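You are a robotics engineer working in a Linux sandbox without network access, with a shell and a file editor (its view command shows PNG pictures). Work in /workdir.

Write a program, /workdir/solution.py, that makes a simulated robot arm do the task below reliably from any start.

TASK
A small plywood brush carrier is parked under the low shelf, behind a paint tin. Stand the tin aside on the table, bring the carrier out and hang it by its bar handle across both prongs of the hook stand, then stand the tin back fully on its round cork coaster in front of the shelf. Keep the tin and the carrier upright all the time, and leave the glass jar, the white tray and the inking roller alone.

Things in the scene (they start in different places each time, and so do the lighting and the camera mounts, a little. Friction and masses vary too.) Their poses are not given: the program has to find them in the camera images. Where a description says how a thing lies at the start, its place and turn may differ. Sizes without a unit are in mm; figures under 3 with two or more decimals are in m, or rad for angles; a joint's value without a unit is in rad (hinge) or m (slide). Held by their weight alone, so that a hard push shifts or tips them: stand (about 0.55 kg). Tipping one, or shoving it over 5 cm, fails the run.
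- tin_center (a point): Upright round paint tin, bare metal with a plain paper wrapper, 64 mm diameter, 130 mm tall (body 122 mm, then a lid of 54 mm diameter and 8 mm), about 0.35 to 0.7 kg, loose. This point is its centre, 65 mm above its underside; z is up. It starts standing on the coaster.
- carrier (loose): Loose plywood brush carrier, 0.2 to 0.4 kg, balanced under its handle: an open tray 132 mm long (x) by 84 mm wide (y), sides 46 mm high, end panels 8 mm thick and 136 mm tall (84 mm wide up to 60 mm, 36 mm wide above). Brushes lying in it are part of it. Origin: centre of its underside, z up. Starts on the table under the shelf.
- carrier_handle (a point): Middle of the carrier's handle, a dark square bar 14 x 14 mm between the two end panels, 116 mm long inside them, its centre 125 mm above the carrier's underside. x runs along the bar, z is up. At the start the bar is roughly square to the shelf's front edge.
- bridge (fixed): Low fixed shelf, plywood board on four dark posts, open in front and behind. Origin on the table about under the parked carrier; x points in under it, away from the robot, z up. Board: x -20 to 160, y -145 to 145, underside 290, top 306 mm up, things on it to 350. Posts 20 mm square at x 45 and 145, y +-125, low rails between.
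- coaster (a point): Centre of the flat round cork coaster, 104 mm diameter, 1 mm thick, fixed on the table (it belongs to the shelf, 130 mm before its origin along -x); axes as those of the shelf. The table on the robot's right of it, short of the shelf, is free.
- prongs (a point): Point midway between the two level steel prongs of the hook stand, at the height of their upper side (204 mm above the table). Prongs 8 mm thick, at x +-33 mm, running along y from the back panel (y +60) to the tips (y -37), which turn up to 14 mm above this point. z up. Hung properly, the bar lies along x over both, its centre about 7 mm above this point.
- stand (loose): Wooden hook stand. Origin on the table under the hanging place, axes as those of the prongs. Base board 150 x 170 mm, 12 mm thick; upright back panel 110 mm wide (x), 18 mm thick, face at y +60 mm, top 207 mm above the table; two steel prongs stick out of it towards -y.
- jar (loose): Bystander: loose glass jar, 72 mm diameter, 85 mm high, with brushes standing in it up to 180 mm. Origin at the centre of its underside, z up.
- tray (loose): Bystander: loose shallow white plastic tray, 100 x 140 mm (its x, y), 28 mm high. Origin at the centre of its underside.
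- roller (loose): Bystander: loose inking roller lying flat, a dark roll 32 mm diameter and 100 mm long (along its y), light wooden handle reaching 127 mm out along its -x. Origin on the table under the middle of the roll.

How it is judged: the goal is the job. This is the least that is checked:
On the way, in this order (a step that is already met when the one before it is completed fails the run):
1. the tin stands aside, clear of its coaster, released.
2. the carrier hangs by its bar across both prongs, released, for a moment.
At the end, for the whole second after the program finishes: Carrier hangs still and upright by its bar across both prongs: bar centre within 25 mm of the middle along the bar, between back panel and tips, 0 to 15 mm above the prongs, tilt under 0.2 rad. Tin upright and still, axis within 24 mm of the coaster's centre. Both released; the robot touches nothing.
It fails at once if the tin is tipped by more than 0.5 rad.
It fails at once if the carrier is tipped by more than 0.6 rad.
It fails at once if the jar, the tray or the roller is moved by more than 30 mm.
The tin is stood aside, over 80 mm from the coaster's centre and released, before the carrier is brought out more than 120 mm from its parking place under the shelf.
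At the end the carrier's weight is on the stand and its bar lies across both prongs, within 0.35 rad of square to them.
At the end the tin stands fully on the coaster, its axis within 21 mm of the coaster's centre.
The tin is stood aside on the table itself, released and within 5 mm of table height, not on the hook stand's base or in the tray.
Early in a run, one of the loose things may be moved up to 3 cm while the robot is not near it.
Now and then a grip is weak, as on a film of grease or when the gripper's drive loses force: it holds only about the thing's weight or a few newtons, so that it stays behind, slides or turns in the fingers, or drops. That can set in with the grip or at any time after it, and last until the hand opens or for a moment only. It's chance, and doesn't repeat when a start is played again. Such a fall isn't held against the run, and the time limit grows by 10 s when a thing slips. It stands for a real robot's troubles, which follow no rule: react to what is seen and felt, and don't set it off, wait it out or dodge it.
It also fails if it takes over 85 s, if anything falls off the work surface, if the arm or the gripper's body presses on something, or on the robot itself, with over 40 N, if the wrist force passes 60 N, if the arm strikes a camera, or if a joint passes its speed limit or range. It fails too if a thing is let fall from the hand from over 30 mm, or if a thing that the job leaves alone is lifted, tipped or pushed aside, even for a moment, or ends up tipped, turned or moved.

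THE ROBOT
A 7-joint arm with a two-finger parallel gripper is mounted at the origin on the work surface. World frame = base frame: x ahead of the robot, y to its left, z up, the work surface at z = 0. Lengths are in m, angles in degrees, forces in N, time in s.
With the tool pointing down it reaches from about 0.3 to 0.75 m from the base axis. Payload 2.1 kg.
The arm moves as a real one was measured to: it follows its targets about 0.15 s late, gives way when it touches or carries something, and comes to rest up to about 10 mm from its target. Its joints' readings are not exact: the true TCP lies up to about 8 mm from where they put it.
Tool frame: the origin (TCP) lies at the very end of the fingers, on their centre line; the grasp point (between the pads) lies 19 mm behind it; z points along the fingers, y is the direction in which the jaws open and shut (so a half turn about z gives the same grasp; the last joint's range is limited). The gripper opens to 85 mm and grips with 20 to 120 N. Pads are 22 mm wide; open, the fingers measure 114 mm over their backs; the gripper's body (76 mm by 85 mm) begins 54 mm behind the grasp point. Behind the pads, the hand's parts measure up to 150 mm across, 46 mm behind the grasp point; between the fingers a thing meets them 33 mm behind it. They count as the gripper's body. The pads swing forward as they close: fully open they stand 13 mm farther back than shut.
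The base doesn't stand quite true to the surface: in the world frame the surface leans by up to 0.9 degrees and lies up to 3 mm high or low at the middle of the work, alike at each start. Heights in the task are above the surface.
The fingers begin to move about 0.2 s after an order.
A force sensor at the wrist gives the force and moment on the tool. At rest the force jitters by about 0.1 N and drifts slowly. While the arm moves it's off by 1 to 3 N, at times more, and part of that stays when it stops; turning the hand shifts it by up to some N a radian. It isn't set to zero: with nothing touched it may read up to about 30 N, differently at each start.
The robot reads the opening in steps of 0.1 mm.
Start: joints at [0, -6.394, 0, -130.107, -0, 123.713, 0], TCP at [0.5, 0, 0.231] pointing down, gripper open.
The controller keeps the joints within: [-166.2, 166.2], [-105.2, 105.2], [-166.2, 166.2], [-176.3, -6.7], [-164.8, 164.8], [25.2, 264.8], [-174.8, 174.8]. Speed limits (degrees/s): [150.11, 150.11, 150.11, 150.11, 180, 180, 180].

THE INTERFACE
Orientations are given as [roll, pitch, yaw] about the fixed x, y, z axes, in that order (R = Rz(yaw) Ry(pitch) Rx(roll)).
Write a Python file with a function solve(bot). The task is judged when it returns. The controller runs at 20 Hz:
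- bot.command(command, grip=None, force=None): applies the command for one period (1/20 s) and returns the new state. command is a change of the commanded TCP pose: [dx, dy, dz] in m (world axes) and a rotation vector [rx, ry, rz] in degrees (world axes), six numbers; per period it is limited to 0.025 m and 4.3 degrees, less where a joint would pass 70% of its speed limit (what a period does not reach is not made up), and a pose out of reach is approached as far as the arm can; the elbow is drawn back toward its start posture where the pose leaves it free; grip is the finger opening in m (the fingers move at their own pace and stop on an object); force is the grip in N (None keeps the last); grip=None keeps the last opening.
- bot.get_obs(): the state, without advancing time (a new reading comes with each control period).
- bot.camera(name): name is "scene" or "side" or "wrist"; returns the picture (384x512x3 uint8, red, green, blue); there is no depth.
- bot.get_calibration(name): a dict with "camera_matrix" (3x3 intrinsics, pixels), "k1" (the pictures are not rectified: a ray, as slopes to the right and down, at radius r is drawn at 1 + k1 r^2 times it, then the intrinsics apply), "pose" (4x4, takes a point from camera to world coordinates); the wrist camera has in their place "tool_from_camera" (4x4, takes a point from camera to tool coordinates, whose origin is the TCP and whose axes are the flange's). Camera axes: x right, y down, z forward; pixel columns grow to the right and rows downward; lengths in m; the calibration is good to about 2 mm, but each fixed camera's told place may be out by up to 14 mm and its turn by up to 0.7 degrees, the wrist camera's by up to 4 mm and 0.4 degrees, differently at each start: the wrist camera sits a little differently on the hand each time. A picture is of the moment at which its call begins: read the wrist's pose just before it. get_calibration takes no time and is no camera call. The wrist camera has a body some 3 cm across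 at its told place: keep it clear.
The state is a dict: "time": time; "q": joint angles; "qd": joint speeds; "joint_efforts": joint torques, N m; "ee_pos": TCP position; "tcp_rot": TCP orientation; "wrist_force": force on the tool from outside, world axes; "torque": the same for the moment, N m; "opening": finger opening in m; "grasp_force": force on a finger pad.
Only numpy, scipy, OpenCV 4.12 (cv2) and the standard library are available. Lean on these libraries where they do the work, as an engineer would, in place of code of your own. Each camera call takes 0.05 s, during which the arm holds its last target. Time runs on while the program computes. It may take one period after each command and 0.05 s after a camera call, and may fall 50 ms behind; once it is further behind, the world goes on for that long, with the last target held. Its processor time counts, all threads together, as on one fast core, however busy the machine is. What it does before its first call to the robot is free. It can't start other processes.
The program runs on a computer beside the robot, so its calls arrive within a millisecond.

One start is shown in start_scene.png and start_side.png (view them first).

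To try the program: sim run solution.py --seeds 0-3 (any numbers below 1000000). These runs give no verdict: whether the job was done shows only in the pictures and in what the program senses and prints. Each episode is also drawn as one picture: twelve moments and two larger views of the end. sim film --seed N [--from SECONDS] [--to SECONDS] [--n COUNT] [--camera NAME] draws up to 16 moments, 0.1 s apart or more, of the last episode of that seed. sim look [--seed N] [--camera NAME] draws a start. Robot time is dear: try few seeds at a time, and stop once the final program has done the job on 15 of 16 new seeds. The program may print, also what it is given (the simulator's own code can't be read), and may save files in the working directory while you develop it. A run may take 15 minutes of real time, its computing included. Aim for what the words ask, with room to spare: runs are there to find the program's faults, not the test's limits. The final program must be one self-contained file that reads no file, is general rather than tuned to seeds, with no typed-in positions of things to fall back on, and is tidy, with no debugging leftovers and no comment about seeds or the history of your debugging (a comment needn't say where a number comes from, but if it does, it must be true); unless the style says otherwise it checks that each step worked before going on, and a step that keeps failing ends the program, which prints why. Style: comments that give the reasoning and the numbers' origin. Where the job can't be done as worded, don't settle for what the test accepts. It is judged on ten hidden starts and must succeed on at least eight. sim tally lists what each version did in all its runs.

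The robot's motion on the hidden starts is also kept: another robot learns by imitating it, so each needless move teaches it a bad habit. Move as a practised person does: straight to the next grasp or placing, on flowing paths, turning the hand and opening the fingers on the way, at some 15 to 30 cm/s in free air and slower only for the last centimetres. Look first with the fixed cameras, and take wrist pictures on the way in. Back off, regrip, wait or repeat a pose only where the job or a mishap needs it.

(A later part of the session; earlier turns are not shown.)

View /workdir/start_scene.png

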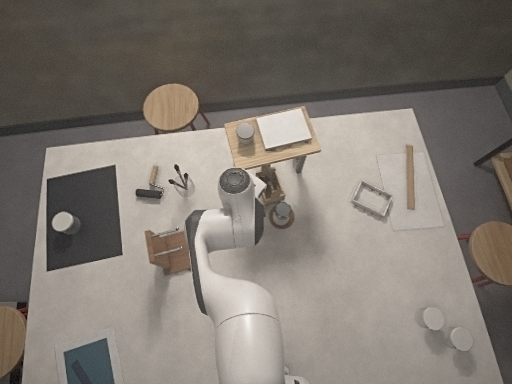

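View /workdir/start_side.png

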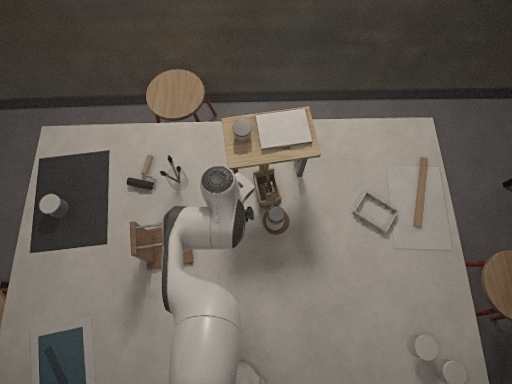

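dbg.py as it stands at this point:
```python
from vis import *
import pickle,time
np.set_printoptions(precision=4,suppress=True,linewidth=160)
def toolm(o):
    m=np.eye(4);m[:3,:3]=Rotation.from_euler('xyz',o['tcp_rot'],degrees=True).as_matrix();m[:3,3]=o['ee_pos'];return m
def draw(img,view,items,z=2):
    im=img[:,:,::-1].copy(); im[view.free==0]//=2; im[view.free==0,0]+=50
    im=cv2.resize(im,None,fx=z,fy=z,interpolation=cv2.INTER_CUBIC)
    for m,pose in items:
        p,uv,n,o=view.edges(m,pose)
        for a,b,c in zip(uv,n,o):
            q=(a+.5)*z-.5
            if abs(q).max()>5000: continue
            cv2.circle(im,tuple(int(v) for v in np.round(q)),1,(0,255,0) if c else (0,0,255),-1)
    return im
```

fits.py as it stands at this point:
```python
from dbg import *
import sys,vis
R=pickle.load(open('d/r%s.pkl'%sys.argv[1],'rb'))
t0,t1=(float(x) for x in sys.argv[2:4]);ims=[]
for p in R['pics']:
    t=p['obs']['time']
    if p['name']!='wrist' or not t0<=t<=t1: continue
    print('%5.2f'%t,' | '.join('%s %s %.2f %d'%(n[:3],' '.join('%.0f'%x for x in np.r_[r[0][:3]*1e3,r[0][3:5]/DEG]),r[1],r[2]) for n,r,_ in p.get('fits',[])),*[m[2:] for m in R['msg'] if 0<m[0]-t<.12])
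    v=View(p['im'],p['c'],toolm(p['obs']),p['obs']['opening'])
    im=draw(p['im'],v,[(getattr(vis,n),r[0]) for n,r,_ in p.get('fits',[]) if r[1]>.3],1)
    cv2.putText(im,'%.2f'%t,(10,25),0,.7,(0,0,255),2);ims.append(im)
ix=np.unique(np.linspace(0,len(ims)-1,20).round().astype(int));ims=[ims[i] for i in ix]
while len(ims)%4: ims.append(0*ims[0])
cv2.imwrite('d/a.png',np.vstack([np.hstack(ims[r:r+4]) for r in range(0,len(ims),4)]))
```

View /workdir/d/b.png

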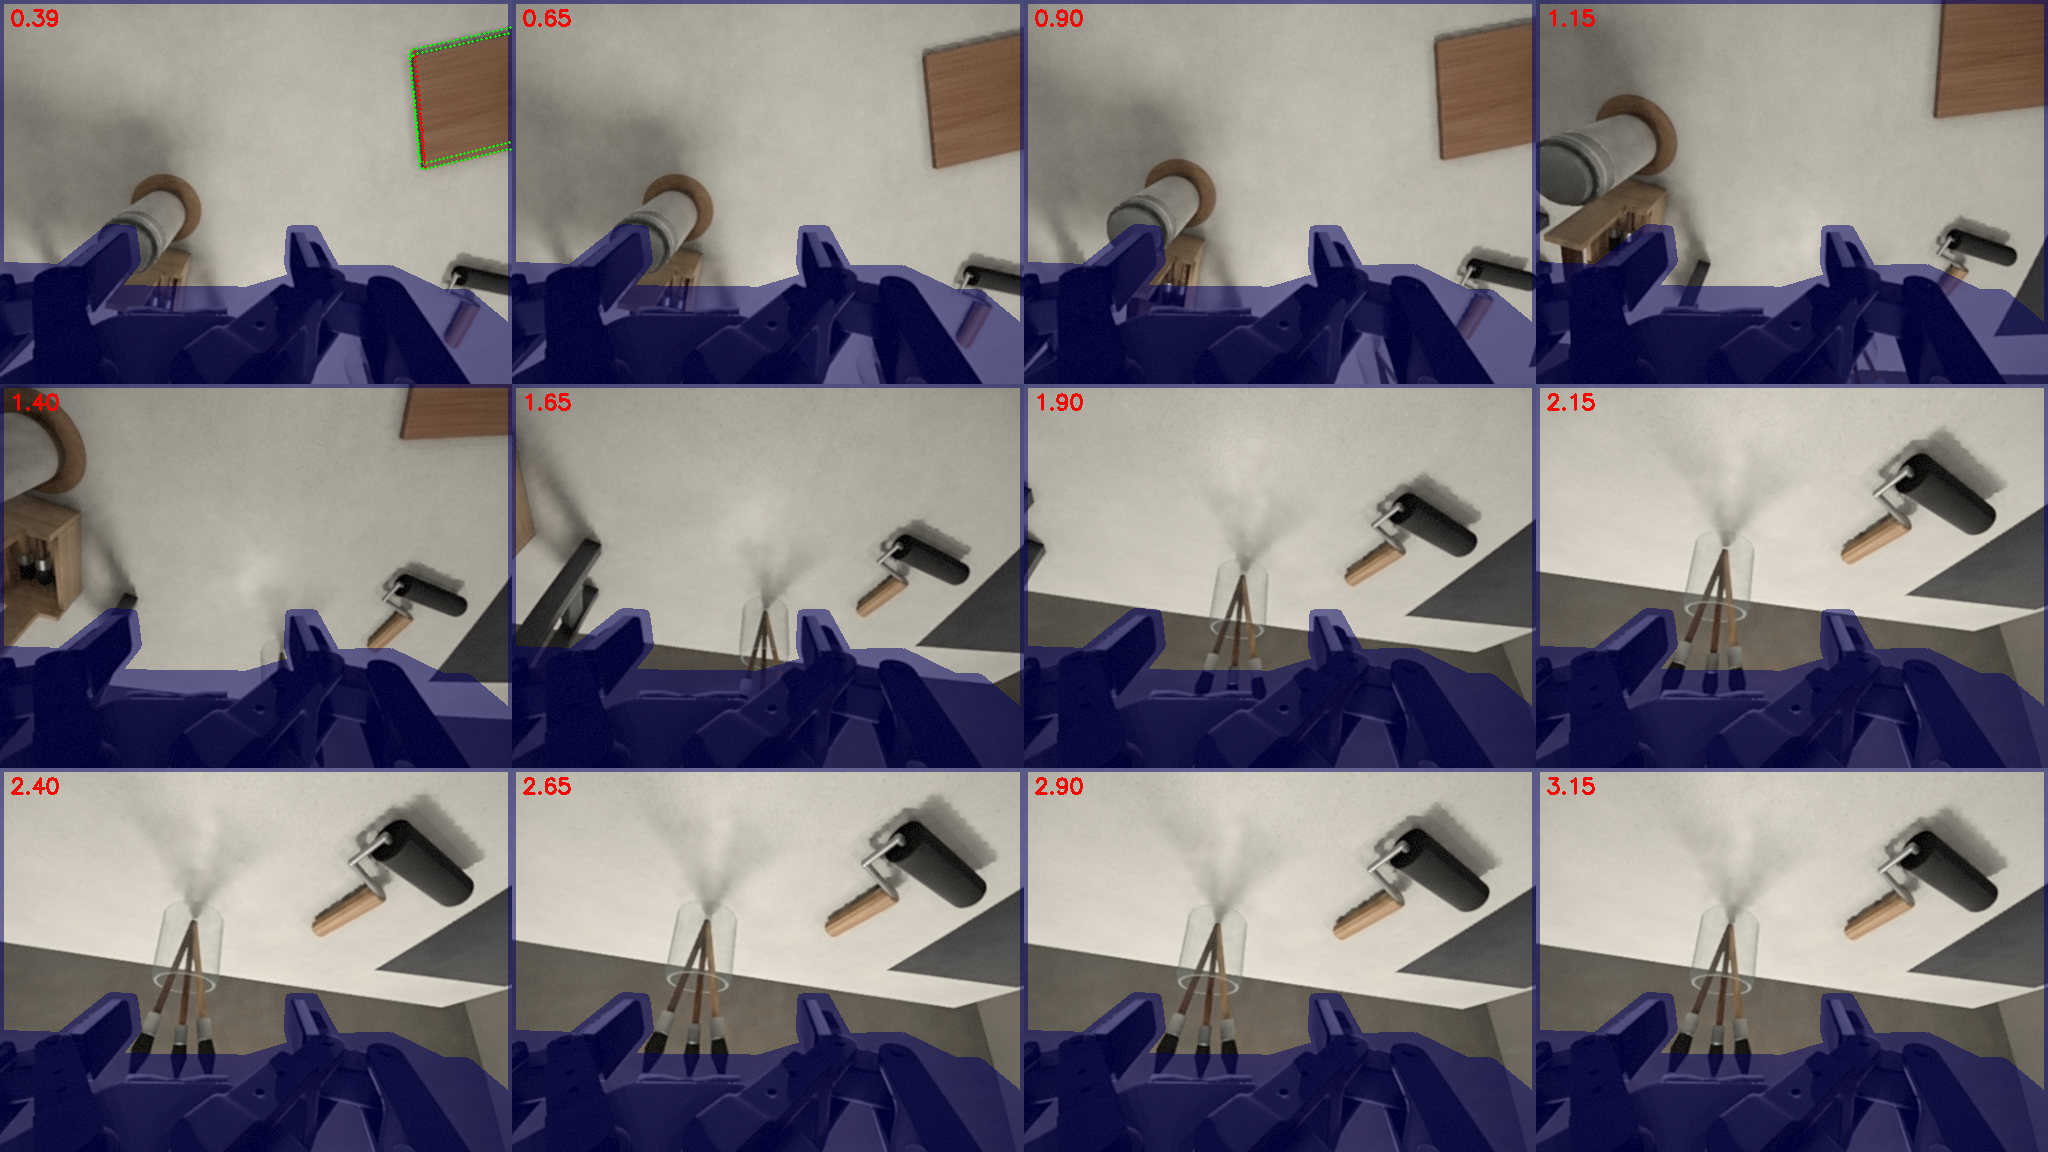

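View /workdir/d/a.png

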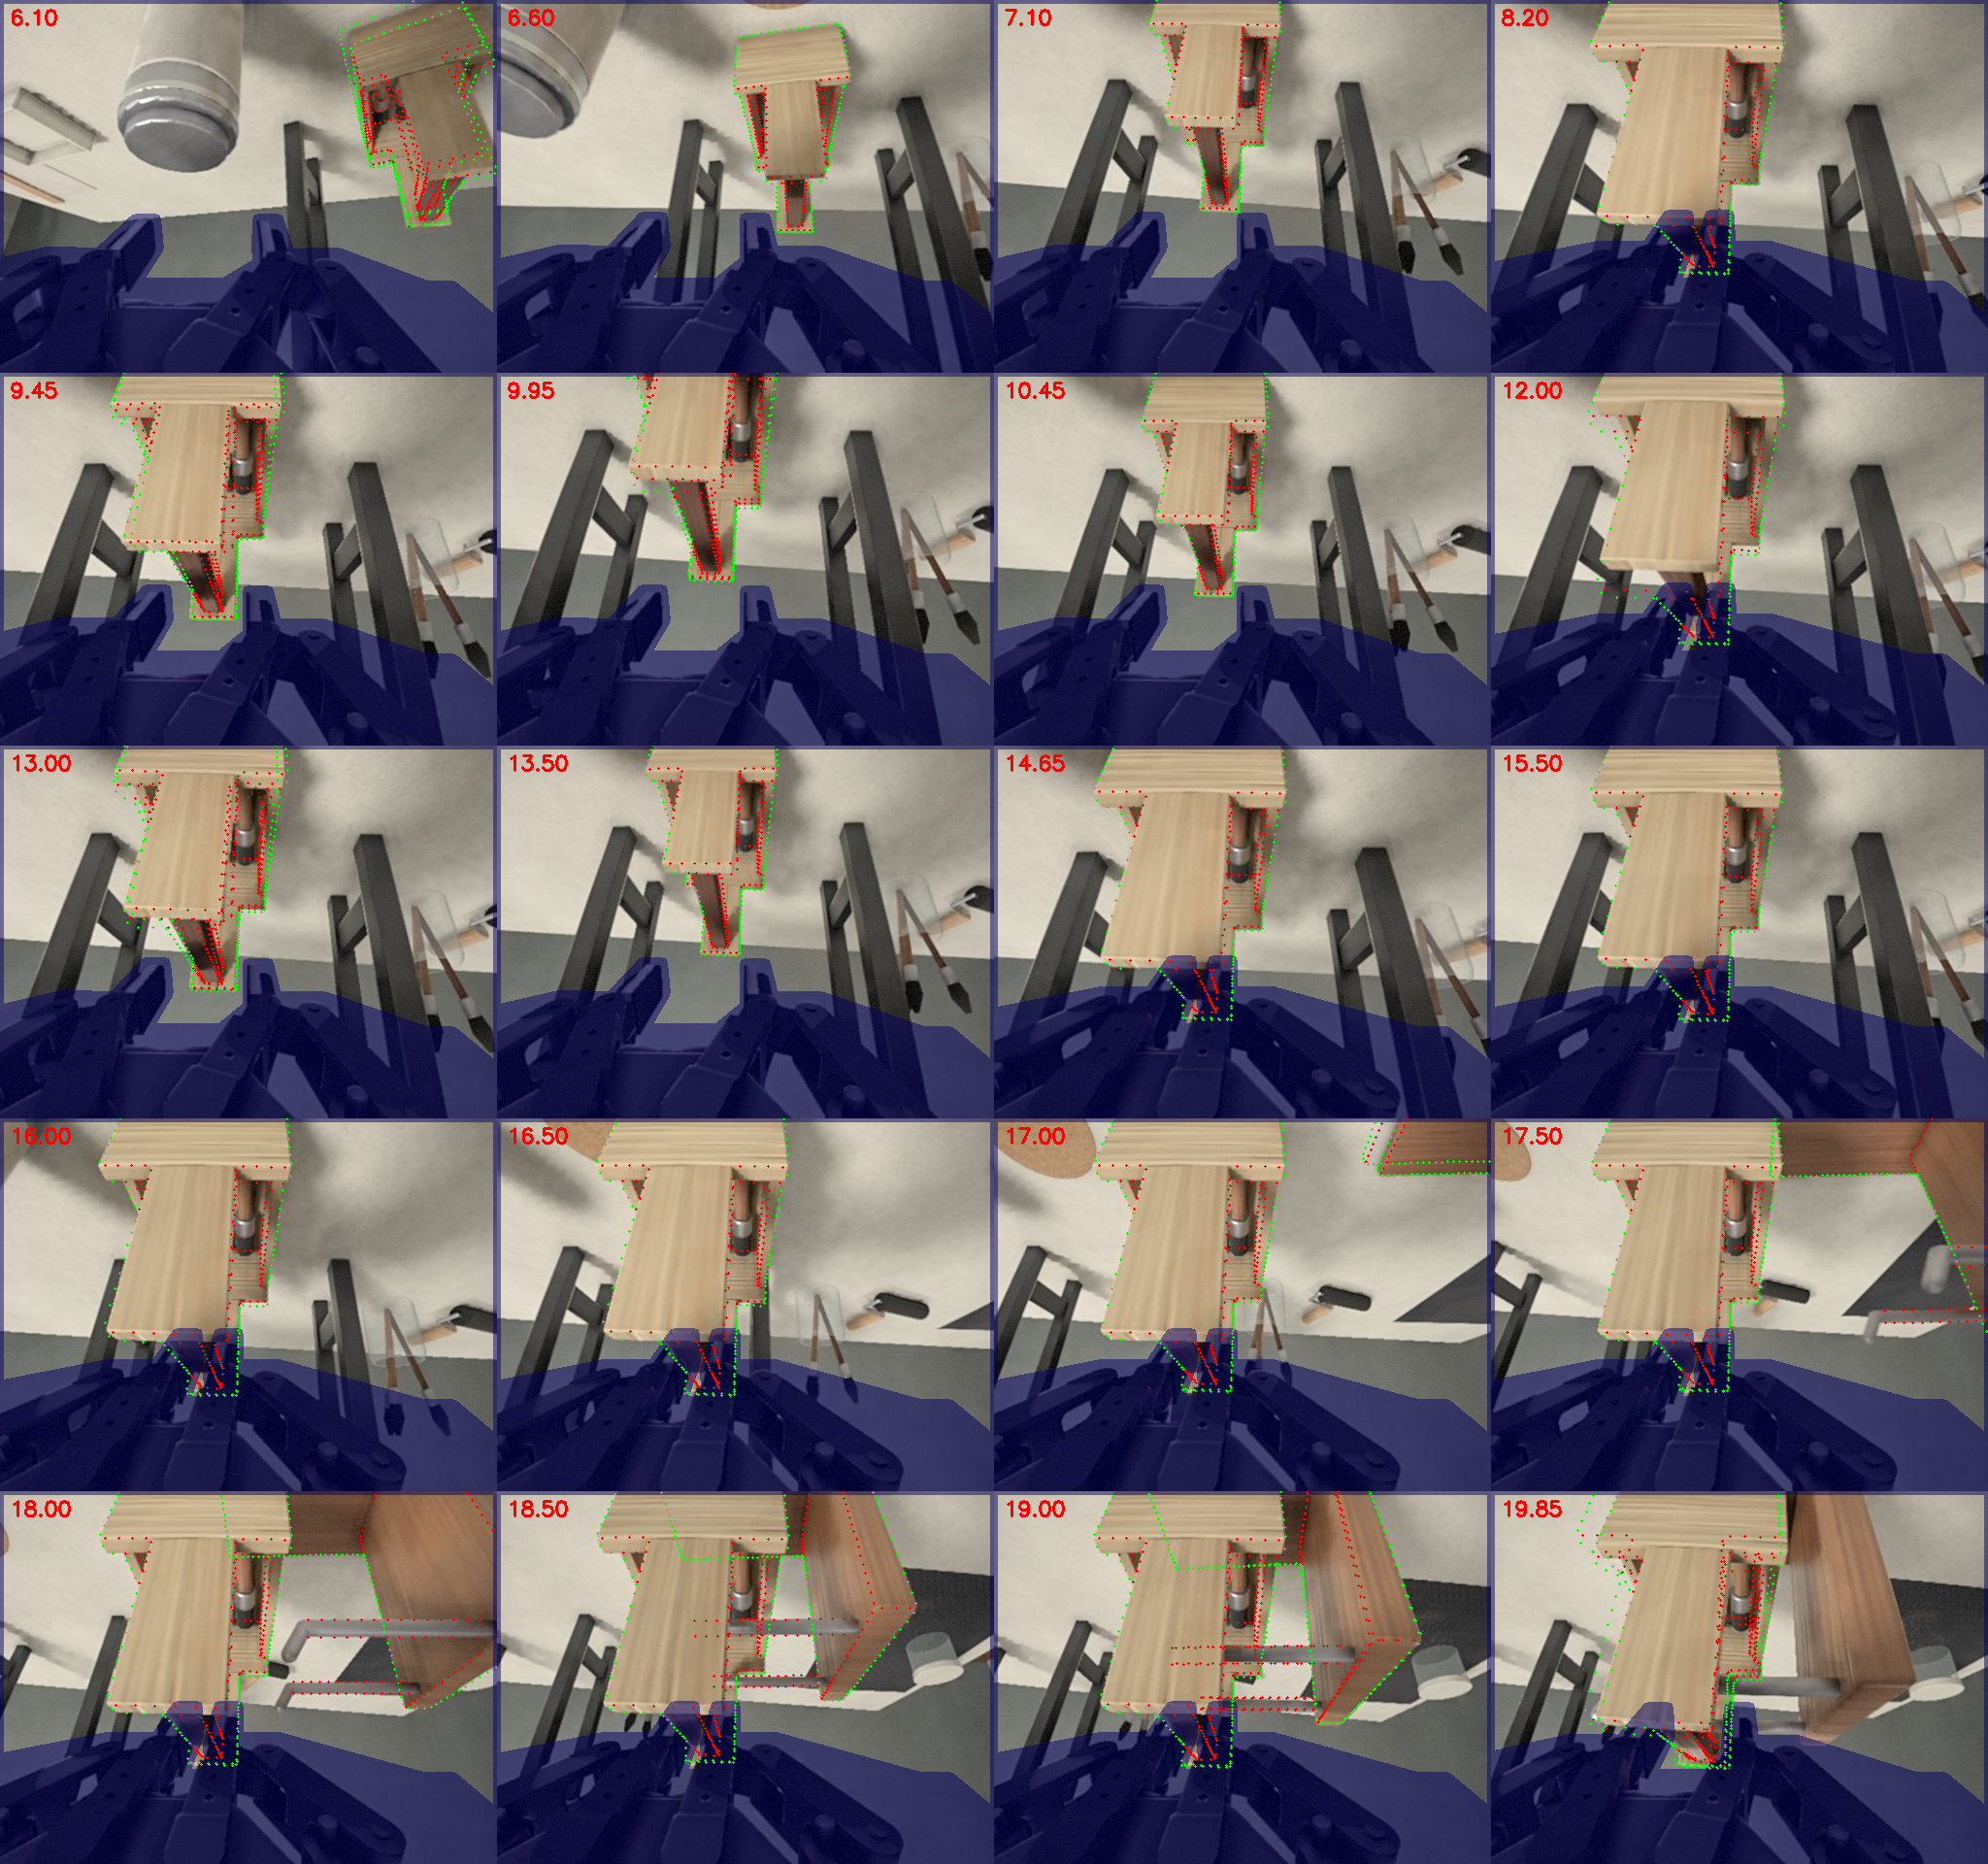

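```bash
cd /workdir; cat > t3.py <<'E'
from dbg import *
ims=[]
for s in range(16):
    d=pickle.load(open('d/s%d.pkl'%s,'rb'))
    v=View(d['side'],d['side_c'])
    x, y = np.meshgrid(np.arange(0.2, 0.9, 4 * MM), np.arange(-0.7, 0.7, 4 * MM), indexing="ij")
    c=v.sample(v.project(np.dstack([x,y,0*x+.306])));r,yl=c[...,0],c[...,1]
    im=np.zeros(r.shape+(3,),np.uint8);im[...,1]=np.clip((r+yl)*500,0,255)*(yl>.1)*(yl>r);im[...,2]=np.clip((r+yl)*500,0,255);ims.append(im[::-1,::-1])
    out=[]
    for n in('scene','side'):
        v=View(d[n],d[n+'_c']);m=np.array([0.06, 0, 0.306])
        for p in patches(v,.306,lambda r,y:(y>.1)&(y>r)):
            g=search([v],SHELF,np.r_[p-m,0,0,0],.07,.012,np.arange(-42,43,7)*DEG);f=refine([v],SHELF,g,(.03,.03,0,.2,0,0))
            out.append('%s %.2f'%((f[0][:2]*1e3).round(),f[1]))
        out.append('|')
    print(s,*out)
cv2.imwrite('d/a.png',np.vstack([np.hstack(ims[r:r+4]) for r in range(0,16,4)]))
E
python3 t3.py; python3 fits.py 1200163 0 30| cut -c1-200 >d/o12.txt; python3 t3.py >/dev/null; cat d/o12.txt
```

View /workdir/d/a.png

```text
0 [ 650. -214.] 0.79 [ 534. -170.] 0.38 [ 654. -220.] 0.62 | [ 647. -205.] 0.88 [ 528. -160.] 0.36 [ 201. -778.] 0.38 |
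1 [667. -37.] 0.77 [838. 249.] 0.47 [126. 661.] 0.19 | [659. -47.] 0.85 [834. 230.] 0.48 [ 427. -614.] 0.17 |
2 [ 638. -180.] 0.94 [840. 268.] 0.37 [ 193. -735.] 0.49 | [ 662. -181.] 0.91 [866. 241.] 0.35 [ 446. -601.] 0.17 |
3 [ 633. -211.] 0.98 [842. 257.] 0.50 [137. 700.] 0.26 | [ 637. -216.] 0.94 [841. 235.] 0.53 [ 437. -645.] 0.15 |
4 [ 669. -182.] 0.68 [832. 266.] 0.41 [ 187. -744.] 0.46 | [ 668. -185.] 0.84 [848. 215.] 0.41 [ 433. -619.] 0.14 |
5 [ 632. -132.] 0.82 [838. 255.] 0.47 [122. 670.] 0.18 | [ 630. -130.] 0.74 [837. 245.] 0.51 [ 428. -609.] 0.15 |
6 [ 652. -162.] 0.82 [848. 269.] 0.48 [123. 663.] 0.27 | [ 646. -164.] 0.85 [852. 240.] 0.43 [ 435. -614.] 0.14 |
7 [819. 248.] 0.44 [130. 688.] 0.26 [ 175. -744.] 0.42 | [841. 237.] 0.47 [ 424. -602.] 0.13 [709.  47.] 0.38 |
8 [663. -42.] 0.45 [640. -66.] 0.74 [155. 681.] 0.36 | [623. -73.] 0.67 [879. 227.] 0.39 [491. -93.] 0.34 |
9 [ 626. -232.] 0.80 [ 187. -739.] 0.44 [833. 271.] 0.47 | [ 623. -223.] 0.83 [ 608. -306.] 0.39 [ 609. -308.] 0.42 |
10 [ 653. -229.] 0.76 [847. 268.] 0.42 [ 189. -743.] 0.46 | [ 645. -218.] 0.67 [844. 258.] 0.46 [ 438. -593.] 0.13 |
11 [ 599. -197.] 0.96 [822. 264.] 0.48 [114. 692.] 0.43 | [ 624. -195.] 0.79 [ 442. -624.] 0.16 [857. 241.] 0.47 |
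12 [ 663. -151.] 0.97 [133. 706.] 0.37 [849. 245.] 0.46 | [ 659. -138.] 0.79 [835. 252.] 0.44 [106. 641.] 0.23 |
13 [615. -76.] 0.69 [843. 259.] 0.46 [140. 705.] 0.36 | [619. -70.] 0.46 [830. 234.] 0.42 [ 423. -613.] 0.11 |
14 [ 624. -119.] 0.77 [838. 274.] 0.47 [ 201. -736.] 0.43 | [ 629. -134.] 0.76 [863. 230.] 0.46 [ 437. -605.] 0.13 |
15 [ 615. -139.] 0.94 [837. 244.] 0.45 [127. 646.] 0.23 | [ 612. -131.] 0.90 [841. 233.] 0.47 [ 426. -604.] 0.12 |
 0.39 COA 536 -130 8 0 -0 0.74 22 | COA 536 -130 8 0 -0 0.76 22 | TIN 542 -125 6 0 -0 0.85 52 | TIN 541 -125 6 0 -0 0.84 51 | STA 406 282 5 11 -0 0.91 53 | STA 406 280 5 11 0 0.83 46
 0.62 TIN 542 -125 6 0 -0 0.88 54 | TIN 542 -125 6 0 -0 0.88 54 | COA 536 -130 9 0 -0 0.80 25
 0.88 TIN 541 -125 6 0 -0 0.92 56 | COA 536 -130 9 0 -0 0.76 24
 1.12 TIN 541 -123 5 0 -0 0.91 64 | COA 536 -127 8 0 -0 0.75 23
 1.38 TIN 541 -119 6 0 -0 0.84 63 | COA 535 -124 7 0 -0 0.74 22
 1.62 TIN 542 -117 6 0 0 0.81 64 | COA 536 -121 7 0 -0 0.74 21
 1.88 TIN 543 -115 6 0 -0 0.84 59 | COA 535 -119 6 0 -0 0.72 20
 2.12 TIN 543 -113 6 0 -0 0.84 52 | COA 535 -118 6 0 -0 0.71 20
 2.38 TIN 542 -113 7 0 -0 0.80 51 | COA 535 -117 6 0 -0 0.67 12 | COA 535 -117 6 0 -0 0.67 12
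 3.12 TIN 542 -111 12 -0 -3 0.81 23
 3.67 TIN 543 -110 20 -0 -3 0.60 17 ('inhand', '0.7 0.3 0.74')
 3.92 TIN 539 -109 33 -0 -4 0.67 19 ('inhand', '1.8 -0.3 0.83')
 4.17 TIN 528 -129 30 -3 -2 0.76 24 ('inhand', '0.7 0.9 0.94')
 4.42 TIN 513 -184 29 -9 -1 0.82 24 ('inhand', '0.5 0.7 1.02')
 4.67 TIN 507 -225 31 -13 -2 0.73 20 ('inhand', '0.5 0.3 0.91')
 4.92 TIN 502 -251 27 -16 -1 0.76 22 ('inhand', '0.3 0.3 0.94')
 5.53 TIN 506 -250 7 0 -0 0.78 28 | TIN 508 -252 9 0 -1 0.73 26
 5.78 TIN 506 -250 7 0 -0 0.76 26
 6.03 CAR 660 -151 10 -10 -0 0.54 59 | CAR 661 -148 10 -14 -0 0.77 84
 6.28 CAR 662 -148 8 -14 -0 0.85 82
 6.53 CAR 661 -149 9 -13 -0 0.87 65
 6.78 CAR 659 -149 9 -14 -0 0.83 38
 7.03 CAR 659 -149 8 -14 -0 0.81 49
 7.28 CAR 660 -149 8 -14 -0 0.82 49
 8.28 CAR 659 -149 8 -14 -0 0.86 32
 8.82 CAR 661 -152 16 -14 -1 0.80 29 ('inhand', '0.7 0.2 0.93')
 9.07 CAR 660 -151 27 -14 -1 0.83 29 | STA 406 282 5 11 0 0.00 0 | STA 406 282 5 11 0 0.00 0 ('inhand', '0.6 0.1 0.96')
 9.32 CAR 635 -141 21 -14 -0 0.82 30 | STA 406 282 5 11 0 0.00 0 | STA 406 282 5 8 0 0.00 0 ('inhand', '0.5 -0.2 0.95')
 9.57 CAR 588 -118 22 -14 0 0.81 27 | STA 406 282 5 11 0 0.00 0 | STA 406 282 5 8 0 0.00 0 ('inhand', '0.4 -0.0 0.94')
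 9.82 CAR 563 -79 40 -13 -0 0.86 33 | STA 406 282 5 11 0 0.00 0 | STA 406 282 5 8 0 0.00 0 ('inhand', '0.4 -0.1 1.00')
10.07 CAR 545 -34 57 -10 -1 0.79 30 | STA 406 282 5 11 0 0.00 0 | STA 406 282 5 8 0 0.00 0 ('inhand', '0.4 -0.1 0.92')
10.32 CAR 524 3 69 -8 -1 0.77 28 | STA 406 282 5 11 0 0.00 0 | STA 406 282 5 8 0 0.00 0 ('inhand', '0.5 0.0 0.89')
10.57 CAR 504 45 84 -5 -1 0.81 31 | STA 406 282 5 11 0 0.00 0 | STA 406 282 5 8 0 0.00 0 ('inhand', '0.5 0.1 0.93')
10.82 CAR 481 87 98 -3 -1 0.81 31 | STA 406 282 5 11 0 0.00 0 | STA 398 298 5 11 0 0.00 0 ('inhand', '0.6 0.1 0.94')
11.07 CAR 456 126 111 0 -0 0.79 30 | STA 399 272 4 11 0 0.63 1 | STA 393 304 5 11 -0 0.94 6 ('inhand', '0.5 -0.0 0.91')
11.32 CAR 442 156 123 2 -1 0.75 20 | STA 393 266 14 11 0 0.47 0 | STA 391 305 7 11 0 0.85 9 ('inhand', '0.4 -0.4 0.87')
11.58 CAR 441 157 123 2 -0 0.75 19 | STA 391 304 8 11 -0 0.87 10 ('inhand', '0.4 -0.3 0.86')
11.83 CAR 438 164 123 3 -0 0.73 25 | STA 390 304 8 11 0 0.81 11 ('inhand', '0.5 -0.3 0.85')
12.08 CAR 418 208 125 4 0 0.74 26 | STA 387 298 12 11 -0 0.58 21 | STA 389 301 9 10 -0 0.65 18 ('inhand', '0.7 0.2 0.86')
12.33 CAR 404 234 125 4 0 0.76 30 | STA 387 295 14 12 -1 0.73 31 ('inhand', '0.5 0.1 0.88')
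12.58 CAR 402 252 124 3 0 0.70 31 | STA 387 295 15 13 -1 0.76 37 ('inhand', '0.6 0.1 0.81')
12.83 CAR 392 280 125 3 -0 0.76 32 | STA 388 295 12 12 -0 0.68 22 | STA 387 296 14 13 -1 0.80 32 ('inhand', '0.8 0.1 0.88')
13.08 CAR 387 287 124 4 0 0.76 29 | STA 386 293 14 13 -0 0.74 20 ('inhand', '0.8 0.1 0.88')
13.33 CAR 385 281 113 3 1 0.74 28 | STA 388 295 12 12 -0 0.70 23 ('inhand', '0.6 0.0 0.86')
13.58 CAR 384 282 100 3 1 0.72 25 | STA 389 297 11 12 -0 0.76 35 ('inhand', '1.0 0.2 0.84')
14.08 CAR 389 289 100 3 -1 0.72 35 | CAR 389 288 99 4 -0 0.49 20
15.78 TIN 506 -250 7 0 0 0.00 0 | TIN 506 -250 7 0 0 0.00 0 | COA 535 -117 5 0 -0 1.00 9
16.03 TIN 506 -250 7 0 0 0.00 0 | TIN 506 -250 7 0 0 0.00 0 | COA 535 -117 5 0 0 0.00 0 | COA 535 -117 5 0 0 0.00 0
16.28 TIN 506 -250 7 0 0 0.00 0 | TIN 506 -252 7 0 -0 0.81 1 | COA 536 -118 4 0 -0 1.00 12
16.53 TIN 508 -255 2 0 -0 0.80 31 | TIN 508 -255 2 0 -0 0.77 29 | COA 537 -117 5 0 -0 1.00 19
16.78 TIN 509 -254 3 0 -1 0.74 57 | COA 536 -117 8 0 -0 1.00 20
17.03 TIN 510 -253 3 0 -0 0.82 60 | COA 535 -117 10 0 -0 1.00 18
17.28 TIN 510 -253 3 0 -0 0.82 58 | COA 533 -117 11 0 -0 0.96 16
17.53 TIN 510 -253 4 0 -0 0.70 44 | TIN 510 -253 4 0 -0 0.68 42 | COA 532 -117 12 0 -0 1.00 16
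18.28 TIN 510 -249 8 -0 -1 0.85 27
18.78 TIN 511 -249 16 -0 -2 0.76 23 ('inhand', '0.7 -0.2 0.89')
19.03 TIN 508 -248 32 -0 -2 0.81 24 ('inhand', '1.3 -0.3 0.95')
19.28 TIN 507 -225 29 2 -1 0.70 19 ('inhand', '0.8 -0.3 0.82')
19.53 TIN 519 -174 27 7 -0 0.76 20 ('inhand', '0.2 -0.1 0.89')
19.78 TIN 528 -131 30 12 -0 0.78 22 ('inhand', '0.5 0.1 0.91')
20.03 TIN 528 -116 28 14 -0 0.81 22 ('inhand', '0.4 -0.4 0.95')
20.28 TIN 522 -115 16 14 1 0.75 22 ('inhand', '0.6 -0.8 0.88')
20.78 TIN 523 -116 11 0 -0 0.66 21 | TIN 532 -118 10 0 -2 0.82 26
21.03 TIN 532 -118 10 0 -1 0.79 26
```

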